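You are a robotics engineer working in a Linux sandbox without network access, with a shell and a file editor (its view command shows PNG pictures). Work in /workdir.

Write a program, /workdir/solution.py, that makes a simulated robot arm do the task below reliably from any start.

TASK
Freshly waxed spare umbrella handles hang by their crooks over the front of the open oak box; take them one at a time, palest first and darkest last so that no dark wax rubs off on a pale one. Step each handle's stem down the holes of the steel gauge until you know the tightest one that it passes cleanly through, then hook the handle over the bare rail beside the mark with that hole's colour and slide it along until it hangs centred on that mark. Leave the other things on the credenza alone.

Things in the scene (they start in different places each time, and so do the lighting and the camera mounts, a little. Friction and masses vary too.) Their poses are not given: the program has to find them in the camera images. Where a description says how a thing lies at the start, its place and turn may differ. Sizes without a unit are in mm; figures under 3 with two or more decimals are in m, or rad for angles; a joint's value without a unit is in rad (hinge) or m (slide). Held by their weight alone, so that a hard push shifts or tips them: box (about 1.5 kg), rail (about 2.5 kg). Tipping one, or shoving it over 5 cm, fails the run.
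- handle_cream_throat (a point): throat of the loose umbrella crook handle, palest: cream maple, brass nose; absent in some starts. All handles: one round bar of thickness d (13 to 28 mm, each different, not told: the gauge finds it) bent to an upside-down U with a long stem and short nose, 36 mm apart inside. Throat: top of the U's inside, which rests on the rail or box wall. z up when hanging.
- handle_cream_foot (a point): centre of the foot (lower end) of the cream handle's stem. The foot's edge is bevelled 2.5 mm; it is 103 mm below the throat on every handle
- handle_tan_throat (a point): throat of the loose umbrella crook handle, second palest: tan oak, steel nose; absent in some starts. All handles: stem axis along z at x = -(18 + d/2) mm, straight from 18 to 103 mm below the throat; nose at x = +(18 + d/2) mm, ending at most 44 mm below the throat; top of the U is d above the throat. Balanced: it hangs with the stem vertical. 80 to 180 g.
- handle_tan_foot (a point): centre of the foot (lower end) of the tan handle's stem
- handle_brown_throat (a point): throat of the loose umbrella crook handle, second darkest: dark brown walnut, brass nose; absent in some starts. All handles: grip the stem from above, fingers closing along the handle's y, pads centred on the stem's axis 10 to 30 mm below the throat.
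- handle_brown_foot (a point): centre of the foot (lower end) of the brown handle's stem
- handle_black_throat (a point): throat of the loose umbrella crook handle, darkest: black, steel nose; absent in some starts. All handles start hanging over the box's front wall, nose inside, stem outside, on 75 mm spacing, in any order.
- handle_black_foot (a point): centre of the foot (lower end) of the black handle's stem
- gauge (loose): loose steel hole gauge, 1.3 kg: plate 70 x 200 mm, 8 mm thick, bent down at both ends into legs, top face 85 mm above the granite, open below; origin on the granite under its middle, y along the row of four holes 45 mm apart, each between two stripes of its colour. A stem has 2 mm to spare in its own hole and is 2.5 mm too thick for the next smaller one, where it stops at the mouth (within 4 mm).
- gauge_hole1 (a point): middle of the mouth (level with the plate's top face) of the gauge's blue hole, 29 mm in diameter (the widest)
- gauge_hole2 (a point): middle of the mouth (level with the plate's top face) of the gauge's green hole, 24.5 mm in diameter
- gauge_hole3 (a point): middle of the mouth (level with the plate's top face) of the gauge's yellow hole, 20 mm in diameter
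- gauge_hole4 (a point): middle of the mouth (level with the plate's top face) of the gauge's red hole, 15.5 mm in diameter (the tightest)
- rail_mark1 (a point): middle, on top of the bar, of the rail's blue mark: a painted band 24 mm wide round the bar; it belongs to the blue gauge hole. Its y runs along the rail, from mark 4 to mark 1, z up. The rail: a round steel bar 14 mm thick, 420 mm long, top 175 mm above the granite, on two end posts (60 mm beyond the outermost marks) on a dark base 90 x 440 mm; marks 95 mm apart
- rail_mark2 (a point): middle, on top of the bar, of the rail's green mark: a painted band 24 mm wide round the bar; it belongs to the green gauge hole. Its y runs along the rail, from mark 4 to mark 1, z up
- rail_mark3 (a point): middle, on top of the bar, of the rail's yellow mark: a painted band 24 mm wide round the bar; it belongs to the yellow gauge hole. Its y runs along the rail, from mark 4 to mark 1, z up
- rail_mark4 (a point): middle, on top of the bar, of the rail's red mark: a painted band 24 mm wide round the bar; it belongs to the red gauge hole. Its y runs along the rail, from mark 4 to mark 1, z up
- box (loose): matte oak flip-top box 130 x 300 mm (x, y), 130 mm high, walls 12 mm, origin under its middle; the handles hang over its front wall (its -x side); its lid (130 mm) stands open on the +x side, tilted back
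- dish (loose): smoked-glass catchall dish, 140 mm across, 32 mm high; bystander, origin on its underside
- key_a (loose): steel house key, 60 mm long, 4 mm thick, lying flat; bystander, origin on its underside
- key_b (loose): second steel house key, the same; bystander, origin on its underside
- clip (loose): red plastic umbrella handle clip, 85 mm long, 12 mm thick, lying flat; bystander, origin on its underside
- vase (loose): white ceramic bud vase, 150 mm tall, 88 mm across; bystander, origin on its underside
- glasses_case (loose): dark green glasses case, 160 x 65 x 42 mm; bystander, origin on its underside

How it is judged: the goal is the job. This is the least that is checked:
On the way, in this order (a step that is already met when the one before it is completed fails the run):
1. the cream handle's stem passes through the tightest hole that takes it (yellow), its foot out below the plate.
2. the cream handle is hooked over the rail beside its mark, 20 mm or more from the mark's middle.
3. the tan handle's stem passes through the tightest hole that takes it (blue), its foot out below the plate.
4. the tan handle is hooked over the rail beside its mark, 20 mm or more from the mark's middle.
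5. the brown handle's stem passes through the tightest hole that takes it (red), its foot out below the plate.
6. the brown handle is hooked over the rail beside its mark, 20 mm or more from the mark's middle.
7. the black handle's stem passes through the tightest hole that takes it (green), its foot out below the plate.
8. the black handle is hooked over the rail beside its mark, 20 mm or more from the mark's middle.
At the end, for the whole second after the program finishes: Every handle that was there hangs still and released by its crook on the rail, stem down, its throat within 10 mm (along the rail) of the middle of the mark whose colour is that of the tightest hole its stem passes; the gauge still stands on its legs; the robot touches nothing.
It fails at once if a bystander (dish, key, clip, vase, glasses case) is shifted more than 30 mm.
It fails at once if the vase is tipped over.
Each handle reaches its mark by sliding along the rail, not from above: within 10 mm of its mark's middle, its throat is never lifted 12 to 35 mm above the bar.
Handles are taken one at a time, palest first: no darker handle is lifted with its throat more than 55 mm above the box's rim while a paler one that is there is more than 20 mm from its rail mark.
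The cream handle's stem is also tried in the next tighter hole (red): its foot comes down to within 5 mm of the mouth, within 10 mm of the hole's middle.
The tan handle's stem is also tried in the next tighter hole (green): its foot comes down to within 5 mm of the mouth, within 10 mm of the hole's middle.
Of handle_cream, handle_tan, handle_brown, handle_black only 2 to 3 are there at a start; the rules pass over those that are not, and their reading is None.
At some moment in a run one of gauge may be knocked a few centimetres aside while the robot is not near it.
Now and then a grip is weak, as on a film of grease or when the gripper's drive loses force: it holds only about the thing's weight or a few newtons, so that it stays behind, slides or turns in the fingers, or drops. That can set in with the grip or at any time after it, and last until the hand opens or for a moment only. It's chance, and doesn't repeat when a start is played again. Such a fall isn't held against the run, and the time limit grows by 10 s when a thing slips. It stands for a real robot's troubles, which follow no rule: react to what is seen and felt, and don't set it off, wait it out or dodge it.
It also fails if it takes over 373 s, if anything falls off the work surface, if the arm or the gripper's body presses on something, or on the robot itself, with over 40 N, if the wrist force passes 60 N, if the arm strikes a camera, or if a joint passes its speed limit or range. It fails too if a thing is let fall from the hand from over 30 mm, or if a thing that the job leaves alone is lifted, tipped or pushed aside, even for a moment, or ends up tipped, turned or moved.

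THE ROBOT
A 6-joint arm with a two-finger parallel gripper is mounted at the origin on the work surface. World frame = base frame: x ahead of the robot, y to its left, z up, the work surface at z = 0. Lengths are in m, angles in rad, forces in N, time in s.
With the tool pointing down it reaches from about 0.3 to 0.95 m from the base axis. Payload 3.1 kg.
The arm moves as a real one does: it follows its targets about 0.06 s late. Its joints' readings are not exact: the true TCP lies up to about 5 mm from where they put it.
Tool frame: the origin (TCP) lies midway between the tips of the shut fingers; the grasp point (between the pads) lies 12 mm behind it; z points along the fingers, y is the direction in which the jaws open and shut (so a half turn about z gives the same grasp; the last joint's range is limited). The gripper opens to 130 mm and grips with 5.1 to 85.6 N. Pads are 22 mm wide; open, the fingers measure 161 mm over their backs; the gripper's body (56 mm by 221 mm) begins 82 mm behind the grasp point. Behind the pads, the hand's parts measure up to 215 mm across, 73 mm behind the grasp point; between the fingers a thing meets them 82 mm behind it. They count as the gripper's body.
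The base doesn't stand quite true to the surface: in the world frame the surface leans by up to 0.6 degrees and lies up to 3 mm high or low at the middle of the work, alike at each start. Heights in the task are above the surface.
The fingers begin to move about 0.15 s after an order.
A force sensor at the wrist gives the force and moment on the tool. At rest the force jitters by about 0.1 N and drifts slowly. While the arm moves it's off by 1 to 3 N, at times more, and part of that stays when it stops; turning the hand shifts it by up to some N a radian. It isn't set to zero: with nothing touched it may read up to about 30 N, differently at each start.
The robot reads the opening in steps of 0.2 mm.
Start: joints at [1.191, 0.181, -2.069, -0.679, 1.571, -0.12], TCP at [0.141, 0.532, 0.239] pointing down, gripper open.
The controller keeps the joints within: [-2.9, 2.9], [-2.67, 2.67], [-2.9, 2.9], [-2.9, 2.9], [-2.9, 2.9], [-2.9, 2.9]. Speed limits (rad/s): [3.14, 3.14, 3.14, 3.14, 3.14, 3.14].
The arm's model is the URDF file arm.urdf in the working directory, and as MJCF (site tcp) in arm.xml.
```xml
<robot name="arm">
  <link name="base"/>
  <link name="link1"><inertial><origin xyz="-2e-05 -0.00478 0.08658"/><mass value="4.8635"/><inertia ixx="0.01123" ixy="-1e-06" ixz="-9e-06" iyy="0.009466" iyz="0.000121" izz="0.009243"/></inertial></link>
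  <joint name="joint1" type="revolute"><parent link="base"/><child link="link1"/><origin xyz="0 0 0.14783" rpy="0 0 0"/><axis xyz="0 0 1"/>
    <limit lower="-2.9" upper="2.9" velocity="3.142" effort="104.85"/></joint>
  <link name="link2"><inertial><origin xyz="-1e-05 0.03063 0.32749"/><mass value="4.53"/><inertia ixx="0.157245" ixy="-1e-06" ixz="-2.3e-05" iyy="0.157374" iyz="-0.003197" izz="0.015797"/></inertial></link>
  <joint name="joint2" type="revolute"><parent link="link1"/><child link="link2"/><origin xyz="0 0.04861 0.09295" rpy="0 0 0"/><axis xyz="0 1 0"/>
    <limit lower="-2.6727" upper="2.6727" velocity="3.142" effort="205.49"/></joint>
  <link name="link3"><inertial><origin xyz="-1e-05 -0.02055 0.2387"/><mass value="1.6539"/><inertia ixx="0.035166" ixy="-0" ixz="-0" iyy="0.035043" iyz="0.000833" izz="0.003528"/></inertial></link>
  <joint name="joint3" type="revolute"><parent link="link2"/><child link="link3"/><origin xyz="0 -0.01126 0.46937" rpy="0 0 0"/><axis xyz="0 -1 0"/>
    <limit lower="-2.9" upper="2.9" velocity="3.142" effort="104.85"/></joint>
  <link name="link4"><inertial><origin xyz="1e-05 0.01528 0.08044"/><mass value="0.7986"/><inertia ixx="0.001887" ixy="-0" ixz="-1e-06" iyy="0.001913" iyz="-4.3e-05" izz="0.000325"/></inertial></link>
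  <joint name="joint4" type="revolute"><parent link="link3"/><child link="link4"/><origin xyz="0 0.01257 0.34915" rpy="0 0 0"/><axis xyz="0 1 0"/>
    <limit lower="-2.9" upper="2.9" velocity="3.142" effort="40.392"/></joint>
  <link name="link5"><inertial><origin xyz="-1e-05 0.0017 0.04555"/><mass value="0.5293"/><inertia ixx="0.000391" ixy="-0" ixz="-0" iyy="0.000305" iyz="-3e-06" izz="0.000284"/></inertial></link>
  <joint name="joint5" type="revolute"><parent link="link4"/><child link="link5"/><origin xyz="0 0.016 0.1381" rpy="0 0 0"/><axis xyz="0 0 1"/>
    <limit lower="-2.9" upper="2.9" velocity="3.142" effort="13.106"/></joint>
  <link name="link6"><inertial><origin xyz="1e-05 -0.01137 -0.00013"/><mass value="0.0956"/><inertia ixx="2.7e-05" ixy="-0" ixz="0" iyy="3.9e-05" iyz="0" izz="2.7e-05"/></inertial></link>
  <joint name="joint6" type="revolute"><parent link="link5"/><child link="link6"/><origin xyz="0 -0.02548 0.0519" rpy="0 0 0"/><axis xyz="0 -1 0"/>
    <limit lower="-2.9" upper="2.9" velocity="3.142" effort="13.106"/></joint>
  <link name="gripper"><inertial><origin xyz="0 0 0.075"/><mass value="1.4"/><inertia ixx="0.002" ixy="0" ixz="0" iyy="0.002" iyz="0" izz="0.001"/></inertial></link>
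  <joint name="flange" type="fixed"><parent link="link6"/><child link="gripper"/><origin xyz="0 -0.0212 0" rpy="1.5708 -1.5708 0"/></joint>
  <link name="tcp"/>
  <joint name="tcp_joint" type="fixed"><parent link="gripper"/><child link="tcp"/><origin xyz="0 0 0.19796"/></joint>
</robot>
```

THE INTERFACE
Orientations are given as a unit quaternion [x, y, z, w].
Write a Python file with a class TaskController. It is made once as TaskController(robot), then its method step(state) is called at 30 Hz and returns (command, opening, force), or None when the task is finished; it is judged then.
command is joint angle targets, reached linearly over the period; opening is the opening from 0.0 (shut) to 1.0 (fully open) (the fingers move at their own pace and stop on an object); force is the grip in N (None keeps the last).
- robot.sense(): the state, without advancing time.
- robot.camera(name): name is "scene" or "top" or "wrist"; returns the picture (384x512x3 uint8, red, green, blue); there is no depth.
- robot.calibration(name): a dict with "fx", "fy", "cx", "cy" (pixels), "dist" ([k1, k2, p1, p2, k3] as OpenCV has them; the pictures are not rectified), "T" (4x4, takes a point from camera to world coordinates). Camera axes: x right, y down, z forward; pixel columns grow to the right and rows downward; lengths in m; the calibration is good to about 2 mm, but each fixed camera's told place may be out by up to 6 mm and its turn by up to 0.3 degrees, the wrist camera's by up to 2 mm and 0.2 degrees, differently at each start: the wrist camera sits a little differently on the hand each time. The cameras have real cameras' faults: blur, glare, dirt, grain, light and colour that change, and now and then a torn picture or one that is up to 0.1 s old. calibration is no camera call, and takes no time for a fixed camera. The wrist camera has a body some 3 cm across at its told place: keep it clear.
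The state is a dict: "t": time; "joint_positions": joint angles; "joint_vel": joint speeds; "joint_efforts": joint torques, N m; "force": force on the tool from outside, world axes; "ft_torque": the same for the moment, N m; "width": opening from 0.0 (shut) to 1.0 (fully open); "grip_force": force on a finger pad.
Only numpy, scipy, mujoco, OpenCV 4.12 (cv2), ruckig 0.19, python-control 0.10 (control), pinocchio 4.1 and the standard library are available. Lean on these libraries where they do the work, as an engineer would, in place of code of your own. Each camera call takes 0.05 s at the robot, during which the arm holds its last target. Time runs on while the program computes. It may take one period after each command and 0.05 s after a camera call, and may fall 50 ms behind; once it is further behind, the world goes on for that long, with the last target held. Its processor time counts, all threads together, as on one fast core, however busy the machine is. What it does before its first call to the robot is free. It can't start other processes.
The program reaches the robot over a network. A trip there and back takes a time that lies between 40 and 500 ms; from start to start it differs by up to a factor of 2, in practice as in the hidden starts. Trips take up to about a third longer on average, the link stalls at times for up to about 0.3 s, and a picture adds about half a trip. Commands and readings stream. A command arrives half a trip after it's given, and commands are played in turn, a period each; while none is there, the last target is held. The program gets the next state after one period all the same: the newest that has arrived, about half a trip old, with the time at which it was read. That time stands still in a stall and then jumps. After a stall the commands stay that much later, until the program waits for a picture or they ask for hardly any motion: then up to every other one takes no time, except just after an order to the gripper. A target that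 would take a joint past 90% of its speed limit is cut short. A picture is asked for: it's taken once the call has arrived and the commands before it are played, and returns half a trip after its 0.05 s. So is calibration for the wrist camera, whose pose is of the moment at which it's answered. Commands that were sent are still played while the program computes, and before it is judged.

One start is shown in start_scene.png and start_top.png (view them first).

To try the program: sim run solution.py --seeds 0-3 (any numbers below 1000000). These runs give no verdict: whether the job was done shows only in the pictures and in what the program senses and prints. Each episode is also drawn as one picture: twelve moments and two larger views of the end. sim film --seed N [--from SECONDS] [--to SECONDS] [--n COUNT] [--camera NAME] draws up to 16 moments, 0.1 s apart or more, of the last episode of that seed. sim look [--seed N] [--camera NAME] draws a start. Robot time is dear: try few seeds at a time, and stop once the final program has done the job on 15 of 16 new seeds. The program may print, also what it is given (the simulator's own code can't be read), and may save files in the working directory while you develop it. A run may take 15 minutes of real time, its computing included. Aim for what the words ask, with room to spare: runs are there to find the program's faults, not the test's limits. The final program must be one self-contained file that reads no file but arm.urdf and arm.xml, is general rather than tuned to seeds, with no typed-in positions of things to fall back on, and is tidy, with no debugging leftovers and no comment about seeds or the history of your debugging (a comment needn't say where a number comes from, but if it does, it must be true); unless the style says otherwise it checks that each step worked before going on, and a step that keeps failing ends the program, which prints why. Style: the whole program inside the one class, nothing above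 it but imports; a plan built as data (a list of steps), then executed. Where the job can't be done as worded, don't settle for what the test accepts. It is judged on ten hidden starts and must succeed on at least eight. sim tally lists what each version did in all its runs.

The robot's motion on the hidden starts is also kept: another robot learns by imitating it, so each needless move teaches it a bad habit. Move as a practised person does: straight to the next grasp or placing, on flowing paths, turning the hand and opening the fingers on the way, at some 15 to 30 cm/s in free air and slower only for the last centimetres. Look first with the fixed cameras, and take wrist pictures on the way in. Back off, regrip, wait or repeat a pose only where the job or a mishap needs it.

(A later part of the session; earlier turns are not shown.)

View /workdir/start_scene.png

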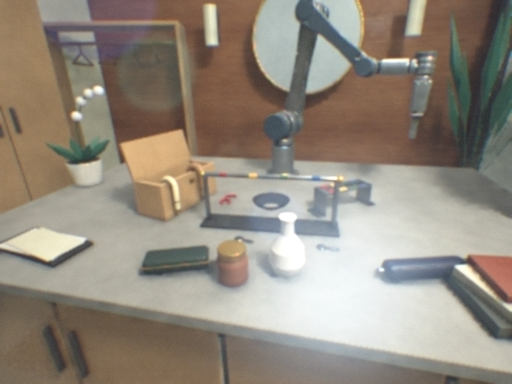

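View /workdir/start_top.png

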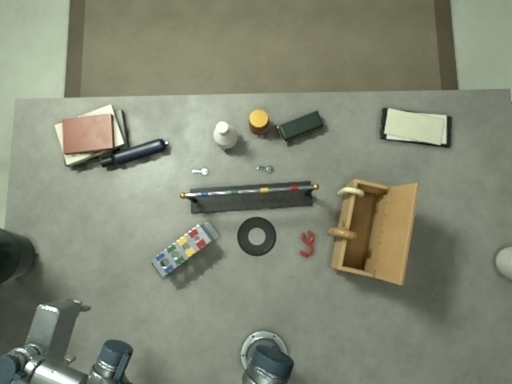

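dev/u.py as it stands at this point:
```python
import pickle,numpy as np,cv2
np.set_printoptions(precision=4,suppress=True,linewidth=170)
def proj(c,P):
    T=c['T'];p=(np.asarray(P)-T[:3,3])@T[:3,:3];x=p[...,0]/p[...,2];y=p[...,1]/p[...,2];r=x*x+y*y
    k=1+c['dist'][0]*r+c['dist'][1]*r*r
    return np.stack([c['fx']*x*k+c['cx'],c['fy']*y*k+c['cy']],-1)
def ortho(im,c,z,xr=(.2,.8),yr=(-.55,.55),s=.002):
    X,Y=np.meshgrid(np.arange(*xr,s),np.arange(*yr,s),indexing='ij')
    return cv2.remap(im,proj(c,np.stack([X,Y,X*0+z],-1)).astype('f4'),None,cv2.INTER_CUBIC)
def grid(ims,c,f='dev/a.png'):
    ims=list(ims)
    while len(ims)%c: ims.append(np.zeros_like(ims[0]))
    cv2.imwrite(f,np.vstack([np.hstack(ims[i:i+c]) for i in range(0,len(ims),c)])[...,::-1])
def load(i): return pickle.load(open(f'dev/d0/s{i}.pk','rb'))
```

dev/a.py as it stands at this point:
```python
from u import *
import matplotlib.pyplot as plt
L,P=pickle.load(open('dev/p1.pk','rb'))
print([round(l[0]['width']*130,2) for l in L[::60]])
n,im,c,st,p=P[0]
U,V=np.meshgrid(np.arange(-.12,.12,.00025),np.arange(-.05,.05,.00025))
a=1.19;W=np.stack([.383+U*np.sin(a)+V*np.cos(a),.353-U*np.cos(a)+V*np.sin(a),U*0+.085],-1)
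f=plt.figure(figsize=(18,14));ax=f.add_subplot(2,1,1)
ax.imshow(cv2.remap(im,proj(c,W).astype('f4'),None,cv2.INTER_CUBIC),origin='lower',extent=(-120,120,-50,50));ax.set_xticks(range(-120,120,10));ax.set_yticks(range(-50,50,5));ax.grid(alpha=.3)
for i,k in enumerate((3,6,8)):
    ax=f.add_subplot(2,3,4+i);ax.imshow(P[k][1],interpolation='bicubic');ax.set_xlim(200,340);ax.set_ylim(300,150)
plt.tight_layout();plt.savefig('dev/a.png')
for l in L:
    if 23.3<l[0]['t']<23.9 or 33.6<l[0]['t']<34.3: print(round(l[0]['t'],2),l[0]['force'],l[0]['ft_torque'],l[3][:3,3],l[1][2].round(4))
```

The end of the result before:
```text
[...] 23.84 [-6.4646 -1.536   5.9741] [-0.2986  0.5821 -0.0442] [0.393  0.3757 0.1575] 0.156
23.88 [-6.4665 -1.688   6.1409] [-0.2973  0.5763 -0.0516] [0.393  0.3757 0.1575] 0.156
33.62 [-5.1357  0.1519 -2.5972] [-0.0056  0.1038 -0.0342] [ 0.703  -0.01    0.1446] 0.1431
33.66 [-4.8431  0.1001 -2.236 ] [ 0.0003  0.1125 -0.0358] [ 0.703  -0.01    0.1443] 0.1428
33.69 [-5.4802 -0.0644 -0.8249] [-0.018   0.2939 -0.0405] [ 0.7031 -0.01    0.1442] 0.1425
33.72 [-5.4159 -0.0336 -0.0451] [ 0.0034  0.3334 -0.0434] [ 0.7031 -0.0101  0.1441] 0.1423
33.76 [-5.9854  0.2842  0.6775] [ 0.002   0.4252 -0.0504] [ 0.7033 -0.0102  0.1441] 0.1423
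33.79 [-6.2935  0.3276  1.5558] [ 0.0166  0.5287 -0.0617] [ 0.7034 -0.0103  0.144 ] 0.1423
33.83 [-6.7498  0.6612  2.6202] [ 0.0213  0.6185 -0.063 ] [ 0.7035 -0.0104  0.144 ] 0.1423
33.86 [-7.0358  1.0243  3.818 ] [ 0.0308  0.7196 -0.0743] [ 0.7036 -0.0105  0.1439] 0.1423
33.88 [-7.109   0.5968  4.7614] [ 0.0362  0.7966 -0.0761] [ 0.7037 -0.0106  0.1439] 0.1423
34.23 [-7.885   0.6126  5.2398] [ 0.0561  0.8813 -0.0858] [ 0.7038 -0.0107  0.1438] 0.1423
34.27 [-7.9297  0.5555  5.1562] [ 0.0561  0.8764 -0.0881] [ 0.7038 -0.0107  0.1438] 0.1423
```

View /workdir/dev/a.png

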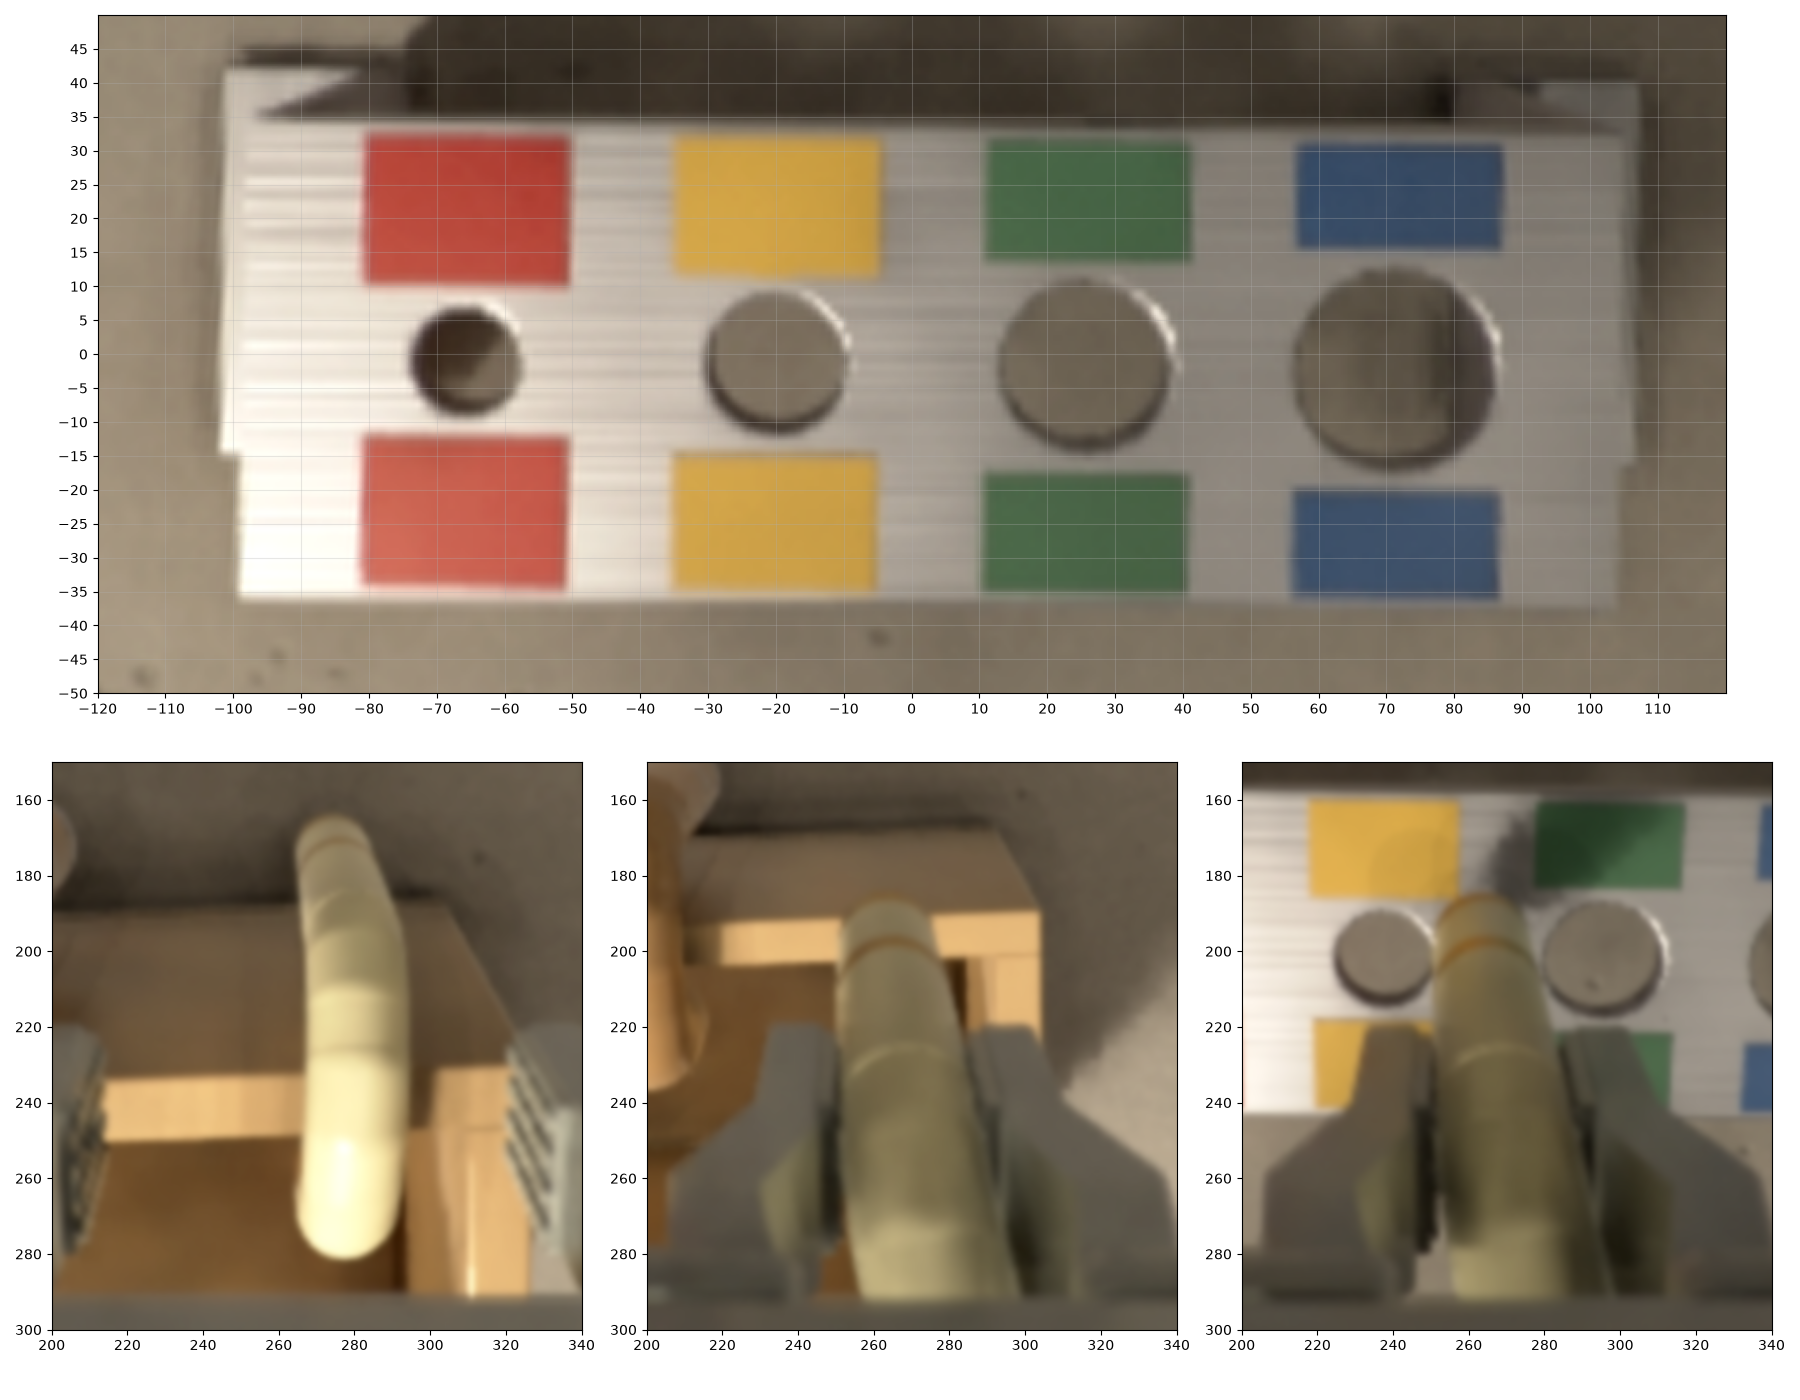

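```bash
cd /workdir; cat > dev/head.py <<'E'
from types import SimpleNamespace

import cv2
import mujoco
import numpy as np
import ruckig
from scipy.optimize import least_squares
from scipy.spatial.transform import Rotation


class TaskController:
    """Gauges umbrella handles, palest first, and hangs each on its mark on the rail.

    A pose is [x, y, z, yaw, pitch, roll]. The hand's frame lies at the TCP with z up the fingers
    and x away from the wrist camera, so a handle that is held properly has the hand's axes.
    """

    DT = 1 / 30

    # Hand
    SPAN = 0.130
    PAD_BACK = 0.012
    GRIP_FORCE = 70.0
    TOOL_TO_HAND = np.diag([-1.0, 1.0, -1.0, 1.0])

    # Handle, measured from its throat
    CROOK = 0.018
    STEM = 0.103
    NOSE = 0.044
    GRIP_DEPTH = 0.017
    THICKNESSES = np.arange(0.0135, 0.028, 0.0015)

    # Gauge and rail, from the widest hole to the tightest
    COLOURS = ("blue", "green", "yellow", "red")
    HUES = np.radians([215, 130, 45, 0])
    HOLE_SIZE = np.array([0.029, 0.0245, 0.020, 0.0155])
    HOLE_Y = 0.045 * np.array([1.5, 0.5, -0.5, -1.5])
    MARK_Y = 0.095 * np.array([1.5, 0.5, -0.5, -1.5])
    PLATE_TOP = 0.085
    BAR_TOP = 0.175
    BAR_RADIUS = 0.007

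    # Box
    RIM = 0.130
    WALL_X = -0.059

E
cat > dev/vision.py <<'E'
    # ------------------------------------------------------------------ geometry

    @staticmethod
    def frame(pose):
        """4x4 transform of a pose, or of an array of poses; missing trailing values are zero."""
        pose = np.asarray(pose, float)
        full = np.zeros(pose.shape[:-1] + (6,))
        full[..., :pose.shape[-1]] = pose
        T = np.zeros(pose.shape[:-1] + (4, 4))
        T[..., :3, :3] = Rotation.from_euler("ZYX", full[..., 3:]).as_matrix()
        T[..., :3, 3] = full[..., :3]
        T[..., 3, 3] = 1
        return T

    @staticmethod
    def apply(T, points):
        shift = T[:, None, :3, 3] if T.ndim == 3 else T[:3, 3]
        return np.asarray(points) @ np.swapaxes(T[..., :3, :3], -1, -2) + shift

    @staticmethod
    def wrap(angle):
        return (angle + np.pi) % (2 * np.pi) - np.pi

    @staticmethod
    def unit(v):
        return v / (np.linalg.norm(v, axis=-1, keepdims=True) + 1e-12)

    @staticmethod
    def grid(*axes):
        return np.stack(np.meshgrid(*axes, indexing="ij"), -1).reshape(-1, len(axes)).astype(float)

    def edges(self, lines, spacing):
        """Points along straight edges, and the edge's direction at each."""
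        points, along = [], []
        for a, b in np.array(lines, float):
            n = max(2, round(np.linalg.norm(b - a) / spacing))
            points += [a + (b - a) * (i + 0.5) / n for i in range(n)]
            along += [self.unit(b - a)] * n
        return np.array(points), np.array(along)

    @staticmethod
    def rectangle(x0, x1, y0, y1, z):
        corners = [(x0, y0, z), (x1, y0, z), (x1, y1, z), (x0, y1, z)]
        return list(zip(corners, corners[1:] + corners[:1]))

    def gauge_edges(self):
        lines = []
        for y, size in zip(self.HOLE_Y, self.HOLE_SIZE):
            for side in (-1, 1):
                lines += self.rectangle(side * (size / 2 + 0.003), side * 0.033, y - 0.015, y + 0.015, self.PLATE_TOP)
        return self.edges(lines, 0.006)

    def rail_edges(self):
        r, z = self.BAR_RADIUS, self.BAR_TOP - self.BAR_RADIUS
        sides = self.edges([((x, -0.18, z), (x, 0.18, z)) for x in (-r, r)], 0.009)
        bands = self.edges([((-r / 2, y + end, self.BAR_TOP), (r / 2, y + end, self.BAR_TOP))
                            for y in self.MARK_Y for end in (-0.012, 0.012)], 0.0015)
        return np.vstack([sides[0], bands[0]]), np.vstack([sides[1], bands[1]])

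    def box_edges(self, spacing):
        return self.edges(self.rectangle(-0.065, 0.065, -0.150, 0.150, self.RIM)
                          + self.rectangle(-0.053, 0.053, -0.138, 0.138, self.RIM), spacing)

    def spine(self, d):
        """Centre line of a handle from foot to nose, and its direction: 12 points of stem, 14 of crook."""
        bend = self.CROOK + d / 2
        stem, up = self.edges([((-bend, 0, -self.STEM), (-bend, 0, -self.CROOK))], 0.007)
        a = np.linspace(0.1, np.pi - 0.1, 14)
        crook = np.c_[-bend * np.cos(a), 0 * a, bend * np.sin(a) - self.CROOK]
        return np.vstack([stem, crook]), np.vstack([up, np.c_[np.sin(a), 0 * a, np.cos(a)]])

    def stem_point(self, d, depth):
        return np.array([-self.CROOK - d / 2, 0, -depth])

    def placed(self, T, model):
        return self.apply(T, model[0]), model[1] @ np.swapaxes(T[..., :3, :3], -1, -2)

    def outline(self, view, T, d, part=slice(None)):
        """Both flanks of a handle at T, as this view sees them."""
        points, along = self.placed(T, [a[part] for a in self.spine(d)])
        side = d / 2 * self.unit(np.cross(along, points - view.T[:3, 3]))
        return np.concatenate([points + side, points - side], -2), np.concatenate([along, along], -2)

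    # ------------------------------------------------------------------ image tools

    def make_view(self, image, lens, T, hidden=None):
        """A picture, balanced so that the granite is grey, with its gradients and its camera."""
        rgb = cv2.GaussianBlur(image.astype(np.float32), (0, 0), 0.8) + 4
        sample = rgb[100:290:4, ::4].reshape(-1, 3)
        rgb /= np.median(sample / sample.mean(1, keepdims=True), axis=0)
        tone = np.sqrt(rgb / np.median(sample))
        gx, gy = (cv2.Sobel(tone, cv2.CV_32F, i, 1 - i, scale=1 / 8) for i in (1, 0))
        seen = np.ones(image.shape[:2], np.float32) if hidden is None else 1 - hidden
        tensor = np.dstack([(gx * gx).sum(2), (gx * gy).sum(2), (gy * gy).sum(2), seen])
        return SimpleNamespace(rgb=rgb, tone=tone, tensor=tensor, seen=seen, lens=lens, T=np.array(T))

    @staticmethod
    def project(view, points):
        p = (np.asarray(points) - view.T[:3, 3]) @ view.T[:3, :3]
        xy = p[..., :2] / np.maximum(p[..., 2:], 0.01)
        r2 = np.minimum(xy[..., :1] ** 2 + xy[..., 1:] ** 2, 2)
        lens = view.lens
        k1, k2, _, _, k3 = lens["dist"]
        return xy * (1 + r2 * (k1 + r2 * (k2 + r2 * k3))) * (lens["fx"], lens["fy"]) + (lens["cx"], lens["cy"])

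    @staticmethod
    def on_plane(view, pixels, z):
        lens = view.lens
        K = np.array([[lens["fx"], 0, lens["cx"]], [0, lens["fy"], lens["cy"]], [0, 0, 1]])
        xy = cv2.undistortPoints(np.array(pixels, float).reshape(-1, 1, 2), K, np.array(lens["dist"]))[:, 0]
        rays = np.c_[xy, np.ones(len(xy))] @ view.T[:3, :3].T
        return view.T[:3, 3] + rays * (z - view.T[2, 3]) / rays[:, 2:]

    @staticmethod
    def sample(image, pixels):
        """Interpolated values at an array of pixels; zero outside the picture."""
        where = pixels.reshape(-1, pixels.shape[-2], 2).astype(np.float32)
        return cv2.remap(image, where, None, cv2.INTER_LINEAR).reshape(pixels.shape[:-1] + image.shape[2:])

    def edge_pixels(self, view, points, along):
        pixels = self.project(view, points)
        tangent = self.unit(self.project(view, points + 0.001 * along) - pixels)
        return pixels, tangent[..., ::-1] * (1, -1)

    def edge_score(self, view, points, along, soft=0.02):
        """How well the picture's edges agree with these, from about 0 to 1."""
        pixels, normal = self.edge_pixels(view, points, along)
        xx, xy, yy, seen = np.moveaxis(self.sample(view.tensor, pixels), -1, 0)
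        nx, ny = normal[..., 0], normal[..., 1]
        across = xx * nx * nx + 2 * xy * nx * ny + yy * ny * ny
        strength = np.sqrt(xx + yy)
        agreement = (np.sqrt(np.abs(across)) - np.sqrt(np.abs(xx + yy - across))) / (strength + soft)
        return (agreement * seen).sum(-1) / np.maximum(seen.sum(-1), 0.5 * seen.shape[-1])

    def fit_edges(self, view, model, pose, slack, reaches=(6, 3, 2)):
        """Refines [x, y, z, yaw] on the picture's edges; also gives the share of visible edges that match."""
        start = pose = np.array(pose, float)
        for reach in reaches:
            pixels, normal = self.edge_pixels(view, *self.placed(self.frame(pose), model))
            offsets = np.arange(-reach - 1, reach + 1.01, 0.25)
            across = pixels[:, None] + offsets[:, None] * normal[:, None]
            visible = self.sample(view.seen, across).min(1) > 0.99
            profile = self.sample(view.tone, across)
            slope = np.linalg.norm(profile[:, 4:] - profile[:, :-4], axis=2)
            peak = slope.argmax(1)
            use = visible & (slope.max(1) > 0.012) & (peak > 0) & (peak < slope.shape[1] - 1)
            if use.sum() < 12:
                return start, 0.0
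            found = (pixels + offsets[peak + 2, None] * normal)[use]

            def misfit(p):
                gap = self.project(view, self.apply(self.frame(p), model[0][use])) - found
                return np.r_[(gap * normal[use]).sum(1), np.repeat((p - start) / slack / 5, 25)]

            result = least_squares(misfit, pose, loss="cauchy", f_scale=0.6, x_scale=slack, max_nfev=12)
            pose = result.x
        return pose, np.sum(np.abs(result.fun[:use.sum()]) < 1) / visible.sum()

    @staticmethod
    def hue_maps(view, hues, narrow):
        """For each hue, how strongly each pixel shows it."""
        r, g, b = cv2.split(view.rgb)
        level = (r + g + b) / 3 + 10
        u, v = (r - (g + b) / 2) / level, 0.866 * (g - b) / level
        turns = [(float(np.cos(hue)), float(np.sin(hue))) for hue in hues]
        return [np.maximum(u * c + v * s - narrow * np.abs(v * c - u * s), 0) for c, s in turns]

    def climb(self, score, pose, steps, rounds=3):
        """Best-scoring pose on ever finer grids about this one, and its score."""
        spread = self.grid(*[np.arange(-2, 3) * step if step else [0] for step in steps])
        for i in range(rounds):
            poses = pose + spread / 2 ** i
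            scores = score(poses)
            pose = poses[scores.argmax()]
        return pose, scores.max()

    # ------------------------------------------------------------------ finding things

    def find_painted(self, view, xs, ys, z, gap):
        """Pose and score of a row of patches in the four colours, with bare metal `gap` to either side."""
        maps = [np.sqrt(np.minimum(m, 0.5)) for m in self.hue_maps(view, self.HUES, 1.0)]

        def score(poses):
            T, contrast = self.frame(poses), []
            for paint, y in zip(maps, ys):
                spots = self.grid(xs, [y - gap, y - 0.007, y + 0.007, y + gap], [z])
                value = self.sample(paint, self.project(view, self.apply(T, spots)))
                contrast.append(value @ np.tile([-1, 1, 1, -1], len(xs)) / (2 * len(xs)))
            return (np.mean(contrast, 0) + np.sort(contrast, 0)[:2].mean(0)) / 2

        guesses = []
        turns = self.grid([0], [0], [0], np.radians(np.arange(0, 360, 1.5)))
        for i in (0, 3):
            size = view.lens["fx"] * 0.005 / (view.T[2, 3] - z)
            blobs = cv2.GaussianBlur(maps[i], (0, 0), size) - cv2.GaussianBlur(maps[i], (0, 0), 3 * size)
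            rows, cols = np.nonzero((blobs == cv2.dilate(blobs, np.ones((7, 7)))) & (view.seen > 0))
            best = np.argsort(-blobs[rows, cols])[:16]
            arm = self.apply(self.frame(turns), [[xs[-1], ys[i], z]])[:, 0]
            guesses += [np.c_[spot - arm, turns[:, 3]] for spot in self.on_plane(view, np.c_[cols, rows][best], z)]
        guesses = np.vstack(guesses)
        finalists = guesses[np.argsort(-score(guesses))[:5]]
        return max((self.climb(score, pose, (0.003, 0.003, 0, 0.02)) for pose in finalists), key=lambda f: f[1])

    def find_gauge(self, view):
        return self.find_painted(view, [-0.028, 0.028, -0.021, 0.021], self.HOLE_Y, self.PLATE_TOP, 0.0225)

    def find_rail(self, view):
        return self.find_painted(view, [0], self.MARK_Y, self.BAR_TOP - self.BAR_RADIUS, 0.022)

    def find_box(self, view):
        """Pose and score of the box: a rim within a large patch of oak, with the lid behind it."""
        oak = cv2.GaussianBlur(self.hue_maps(view, [np.radians(30)], 1.5)[0], (0, 0), 1.5)
        oak = np.clip(oak / 0.15, 0, 1)
        rim = self.box_edges(0.025)
        body = np.vstack([self.grid([-0.055, 0, 0.055], np.linspace(-0.14, 0.14, 5), [self.RIM]),
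                          self.grid([0.085], np.linspace(-0.14, 0.14, 5), [0.22])])
        around = np.vstack([self.grid([-0.12], np.linspace(-0.14, 0.14, 5), [self.RIM / 2]),
                            self.grid([-0.05, 0, 0.05], [-0.19, 0.19], [self.RIM]),
                            self.grid([0.14], np.linspace(-0.14, 0.14, 5), [0.25])])

        def cover(poses):
            T = self.frame(poses)
            inside, outside = (self.sample(oak, self.project(view, self.apply(T, p))).mean(1) for p in (body, around))
            return inside - outside

        def score(poses):
            return self.edge_score(view, *self.placed(self.frame(poses), rim)) + 0.3 * cover(poses)

        size = round(view.lens["fx"] * 0.09 / view.T[2, 3])
        rows, cols = np.nonzero(cv2.blur(oak, (size, size))[::7, ::7] > 0.8)
        spots = self.on_plane(view, 7 * np.c_[cols, rows], self.RIM) if len(rows) else np.zeros((0, 3))
        spots = spots[np.hypot(spots[:, 0], spots[:, 1]) < 0.85][:1000]
        if not len(spots):
            return np.zeros(4), 0.0
        guesses = np.array([(x, y, 0, yaw) for x, y, _ in spots for yaw in np.radians(np.arange(0, 360, 15))])
        rough, _ = self.climb(cover, guesses[cover(guesses).argmax()], (0.01, 0.01, 0, 0.08))
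        flipped, _ = self.climb(cover, rough + (0, 0, 0, np.pi), (0.03, 0.03, 0, 0.08))
        shifts = np.arange(-0.03, 0.031, 0.005)
        finalists = []
        for pose in (rough, flipped):
            poses = pose + self.grid(shifts, shifts, [0], np.arange(-0.2, 0.21, 0.04))
            finalists += list(poses[np.argsort(-score(poses))[:4]])
        return max((self.climb(score, pose, (0.002, 0.002, 0, 0.015), 2) for pose in finalists), key=lambda f: f[1])

    def find_handles(self, view, box):
        """What hangs over the box's front wall, clearest first: place along it, thickness, paleness, score."""
        ys = np.arange(-0.132, 0.1321, 0.001)
        T = self.frame(box) @ self.frame(self.grid([self.WALL_X], ys, [self.RIM + 0.001]))
        scores = np.array([self.edge_score(view, *self.outline(view, T, d)) for d in self.THICKNESSES])
        found = []
        while len(found) < 4 and scores.max() > 0:
            size, i = np.unravel_index(scores.argmax(), scores.shape)
            d = self.THICKNESSES[size]
            crown = np.vstack([self.spine(d)[0][14:23] + (0, side * d / 4, 0) for side in (-1, 0, 1)])
            r, g, b = np.median(self.sample(view.rgb, self.project(view, self.apply(T[i], crown))), axis=0)
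            found.append(SimpleNamespace(y=ys[i], d=d, rgb=(r, g, b), score=scores[size, i]))
            scores[:, np.abs(ys - ys[i]) < 0.05] = 0
        return found

E
cat > dev/a.py <<'E'
from u import *
import time
exec(open('dev/head.py').read()+open('dev/vision.py').read())
s=TaskController()
def draw(im,v,P,k,off=(0,0),c=(255,0,255)):
    for p in s.project(v,P): cv2.circle(im,tuple(int(round(x)) for x in (p-off+.5)*k-.5),1,c,-1)
ims=[]
for i in range(12):
    D=load(i);t=time.process_time();v=s.make_view(D['top'],D['top_c'],D['top_c']['T'])
    g,r,b=s.find_gauge(v),s.find_rail(v),s.find_box(v);print(i,*g,*r,*b,round(time.process_time()-t,2))
    im=cv2.resize(D['top'][120:330,100:460],None,fx=1.8,fy=1.8,interpolation=cv2.INTER_CUBIC)
    for p,m in((g,s.gauge_edges()),(r,s.rail_edges()),(b,s.box_edges(.02))): draw(im,v,s.apply(s.frame(p[0]),m[0][::2]),1.8,(100,120))
    draw(im,v,s.apply(s.frame(b[0]),s.grid([.1],np.linspace(-.15,.15,20),[.255])),1.8,(100,120),(0,255,0))
    ims.append(im)
    if i==4:G,R,B=g[0],r[0],b[0]
grid(ims,3)
L,P=pickle.load(open('dev/p1.pk','rb'))
hid=np.zeros((384,512),'f4');hid[280:]=1
for n,im,c,st,p in P:
    v=s.make_view(im,c,c['T'],hid);sl=np.array([.01,.01,.01,.05])
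    if n[0]=='g': g=s.find_gauge(v);print(n,g,s.fit_edges(v,s.gauge_edges(),g[0],sl))
    if n in('rail','r1','r2','r5'): g=s.find_rail(v);print(n,g,s.fit_edges(v,s.rail_edges(),g[0],sl))
    if n in('box','pre','up'):
        m=s.box_edges(.012)
        g=s.climb(lambda p:s.edge_score(v,*s.placed(s.frame(p),m)),B,(.004,.004,.003,.012));f=s.fit_edges(v,m,g[0],sl,(3,2));print(n,g,f)
        for h in s.find_handles(v,f[0]):print('  ',np.r_[h.y,h.d,h.score,h.rgb])
E
OMP_NUM_THREADS=1 python dev/a.py
```

View /workdir/dev/a.png

```text
0 [ 0.4429  0.1882 -0.      0.8478] 0.24460503437876469 [ 0.6956  0.0331 -0.      0.1009] 0.25211539994052146 [ 0.488  -0.2227  0.      4.6574] 0.7465232540681438 0.93
1 [ 0.3825  0.2954 -0.      4.2062] 0.2995407722191885 [ 0.6225  0.118  -0.      6.2358] 0.3372070884797722 [ 0.485  -0.2211  0.      4.8367] 0.7194131423711934 0.81
2 [ 0.3601  0.3995 -0.      5.3742] 0.2864825608303363 [ 0.6579  0.0143 -0.      0.0412] 0.38646514632273465 [ 0.388  -0.3004  0.      4.1313] 0.6793703442682523 0.81
3 [ 0.3923  0.3135 -0.      1.0672] 0.3084149709902704 [ 0.655   0.0399 -0.      0.0574] 0.3537033055908978 [ 0.3827 -0.2666  0.      3.967 ] 0.7284926765329296 0.73
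4 [ 0.382   0.353  -0.      4.3373] 0.3323062603744802 [ 0.6655 -0.0031 -0.      0.1259] 0.34294185356702656 [ 0.4218 -0.3271  0.      3.6802] 0.7541280499607144 0.64
5 [ 0.3808  0.2381 -0.      0.5736] 0.3074006620881846 [ 0.6789 -0.0466 -0.      0.0797] 0.3365341204334982 [ 0.3696 -0.3766  0.      3.7327] 0.6995389646703825 0.69
6 [ 0.556   0.3698 -0.      1.1546] 0.28481455728251603 [0.5403 0.0452 0.     0.0785] 0.3888264552806504 [ 0.4767 -0.3864  0.      4.3606] 0.6867773842944374 0.68
7 [ 0.5159  0.3528 -0.      2.8086] 0.29454989623627625 [0.6019 0.0006 0.     0.1185] 0.3676747988210991 [ 0.4826 -0.3462  0.      4.0538] 0.6482780926971026 0.71
8 [ 0.4183  0.3038 -0.      2.9595] 0.3002263542730361 [ 0.6387  0.0341 -0.      6.2658] 0.33782684268953744 [ 0.4387 -0.3421  0.      7.6922] 0.7527877793758639 0.63
9 [ 0.5073  0.2831 -0.      0.1794] 0.22345507048885338 [ 0.6597  0.0327 -0.      0.0112] 0.31245597708038986 [ 0.5483 -0.317   0.      4.4256] 0.6409585369467721 0.46
10 [ 0.4985  0.3147 -0.      5.3119] 0.2500353744835593 [ 0.6398 -0.0619 -0.      0.0062] 0.3505107899691211 [ 0.4465 -0.2985  0.      3.8252] 0.6752579190448027 0.44
11 [ 0.4478  0.1984 -0.      1.8826] 0.2896209872524196 [ 0.6529 -0.0704 -0.      0.0874] 0.14124500006437302 [0. 0. 0. 0.] 0.0 0.25
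gauge (array([0.3889, 0.3497, 0.    , 4.3012]), np.float64(0.49593385122716427)) (array([0.3856, 0.3516, 0.0061, 4.3206]), np.float64(0.7727272727272727))
rail (array([ 0.6827, -0.0046,  0.    ,  0.0909]), np.float64(0.5748753065709025)) (array([ 0.6804, -0.0042,  0.0043,  0.1079]), np.float64(0.7083333333333334))
box (array([ 0.4168, -0.3391, -0.0015,  3.6922]), np.float64(0.5094260071194503)) (array([ 0.4175, -0.3389,  0.0026,  3.69  ]), np.float64(0.8095238095238095))
   [  0.118    0.018    0.607  230.014  244.9545 224.1586]
   [-0.114   0.021   0.5686 49.8666 48.6173 45.927 ]
   [  0.041    0.027    0.5599 182.2168 150.8997 111.4852]
pre (array([ 0.4178, -0.3351,  0.0083,  3.6922]), np.float64(0.3533534497371974)) (array([ 0.4175, -0.3337,  0.0083,  3.6887]), np.float64(0.7317073170731707))
   [  0.122    0.018    0.6983 210.4751 218.3111 191.3091]
   [ 0.047   0.027   0.4908 96.6712 95.6831 94.4001]
   [-0.101   0.0225  0.4511  0.      0.      0.    ]
   [-0.036   0.0135  0.0762 97.0748 83.6759 67.5698]
up (array([ 0.4108, -0.3341, -0.0105,  3.6862]), np.float64(0.5281043879658106)) (array([ 0.4104, -0.3339, -0.0095,  3.6898]), np.float64(0.7375))
   [-0.114   0.0225  0.667  44.9255 47.0214 45.4343]
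   [  0.045    0.027    0.4239 159.1194 128.9583  92.378 ]
   [ -0.044    0.0135   0.0392 109.0365  99.9382  89.5198]
g1 (array([0.3873, 0.3515, 0.    , 4.2959]), np.float64(0.4677116859238595)) (array([0.3858, 0.3512, 0.006 , 4.319 ]), np.float64(0.7348484848484849))
g2 (array([0.3896, 0.3476, 0.    , 4.3259]), np.float64(0.4377594505203888)) (array([0.3851, 0.3508, 0.0054, 4.3191]), np.float64(0.7424242424242424))
r1 (array([ 0.6823, -0.0027,  0.    ,  0.0985]), np.float64(0.593692319933325)) (array([ 0.6805, -0.0027,  0.0042,  0.1099]), np.float64(0.7833333333333333))
r2 (array([ 0.6828, -0.0046,  0.    ,  0.1059]), np.float64(0.5955143421888351)) (array([ 0.6835, -0.005 ,  0.0029,  0.077 ]), np.float64(0.3826086956521739))
r5 (array([ 0.6842, -0.0042,  0.    ,  0.1109]), np.float64(0.45032043976243585)) (array([ 0.6809, -0.0048,  0.0048,  0.1082]), np.float64(0.7333333333333333))
```

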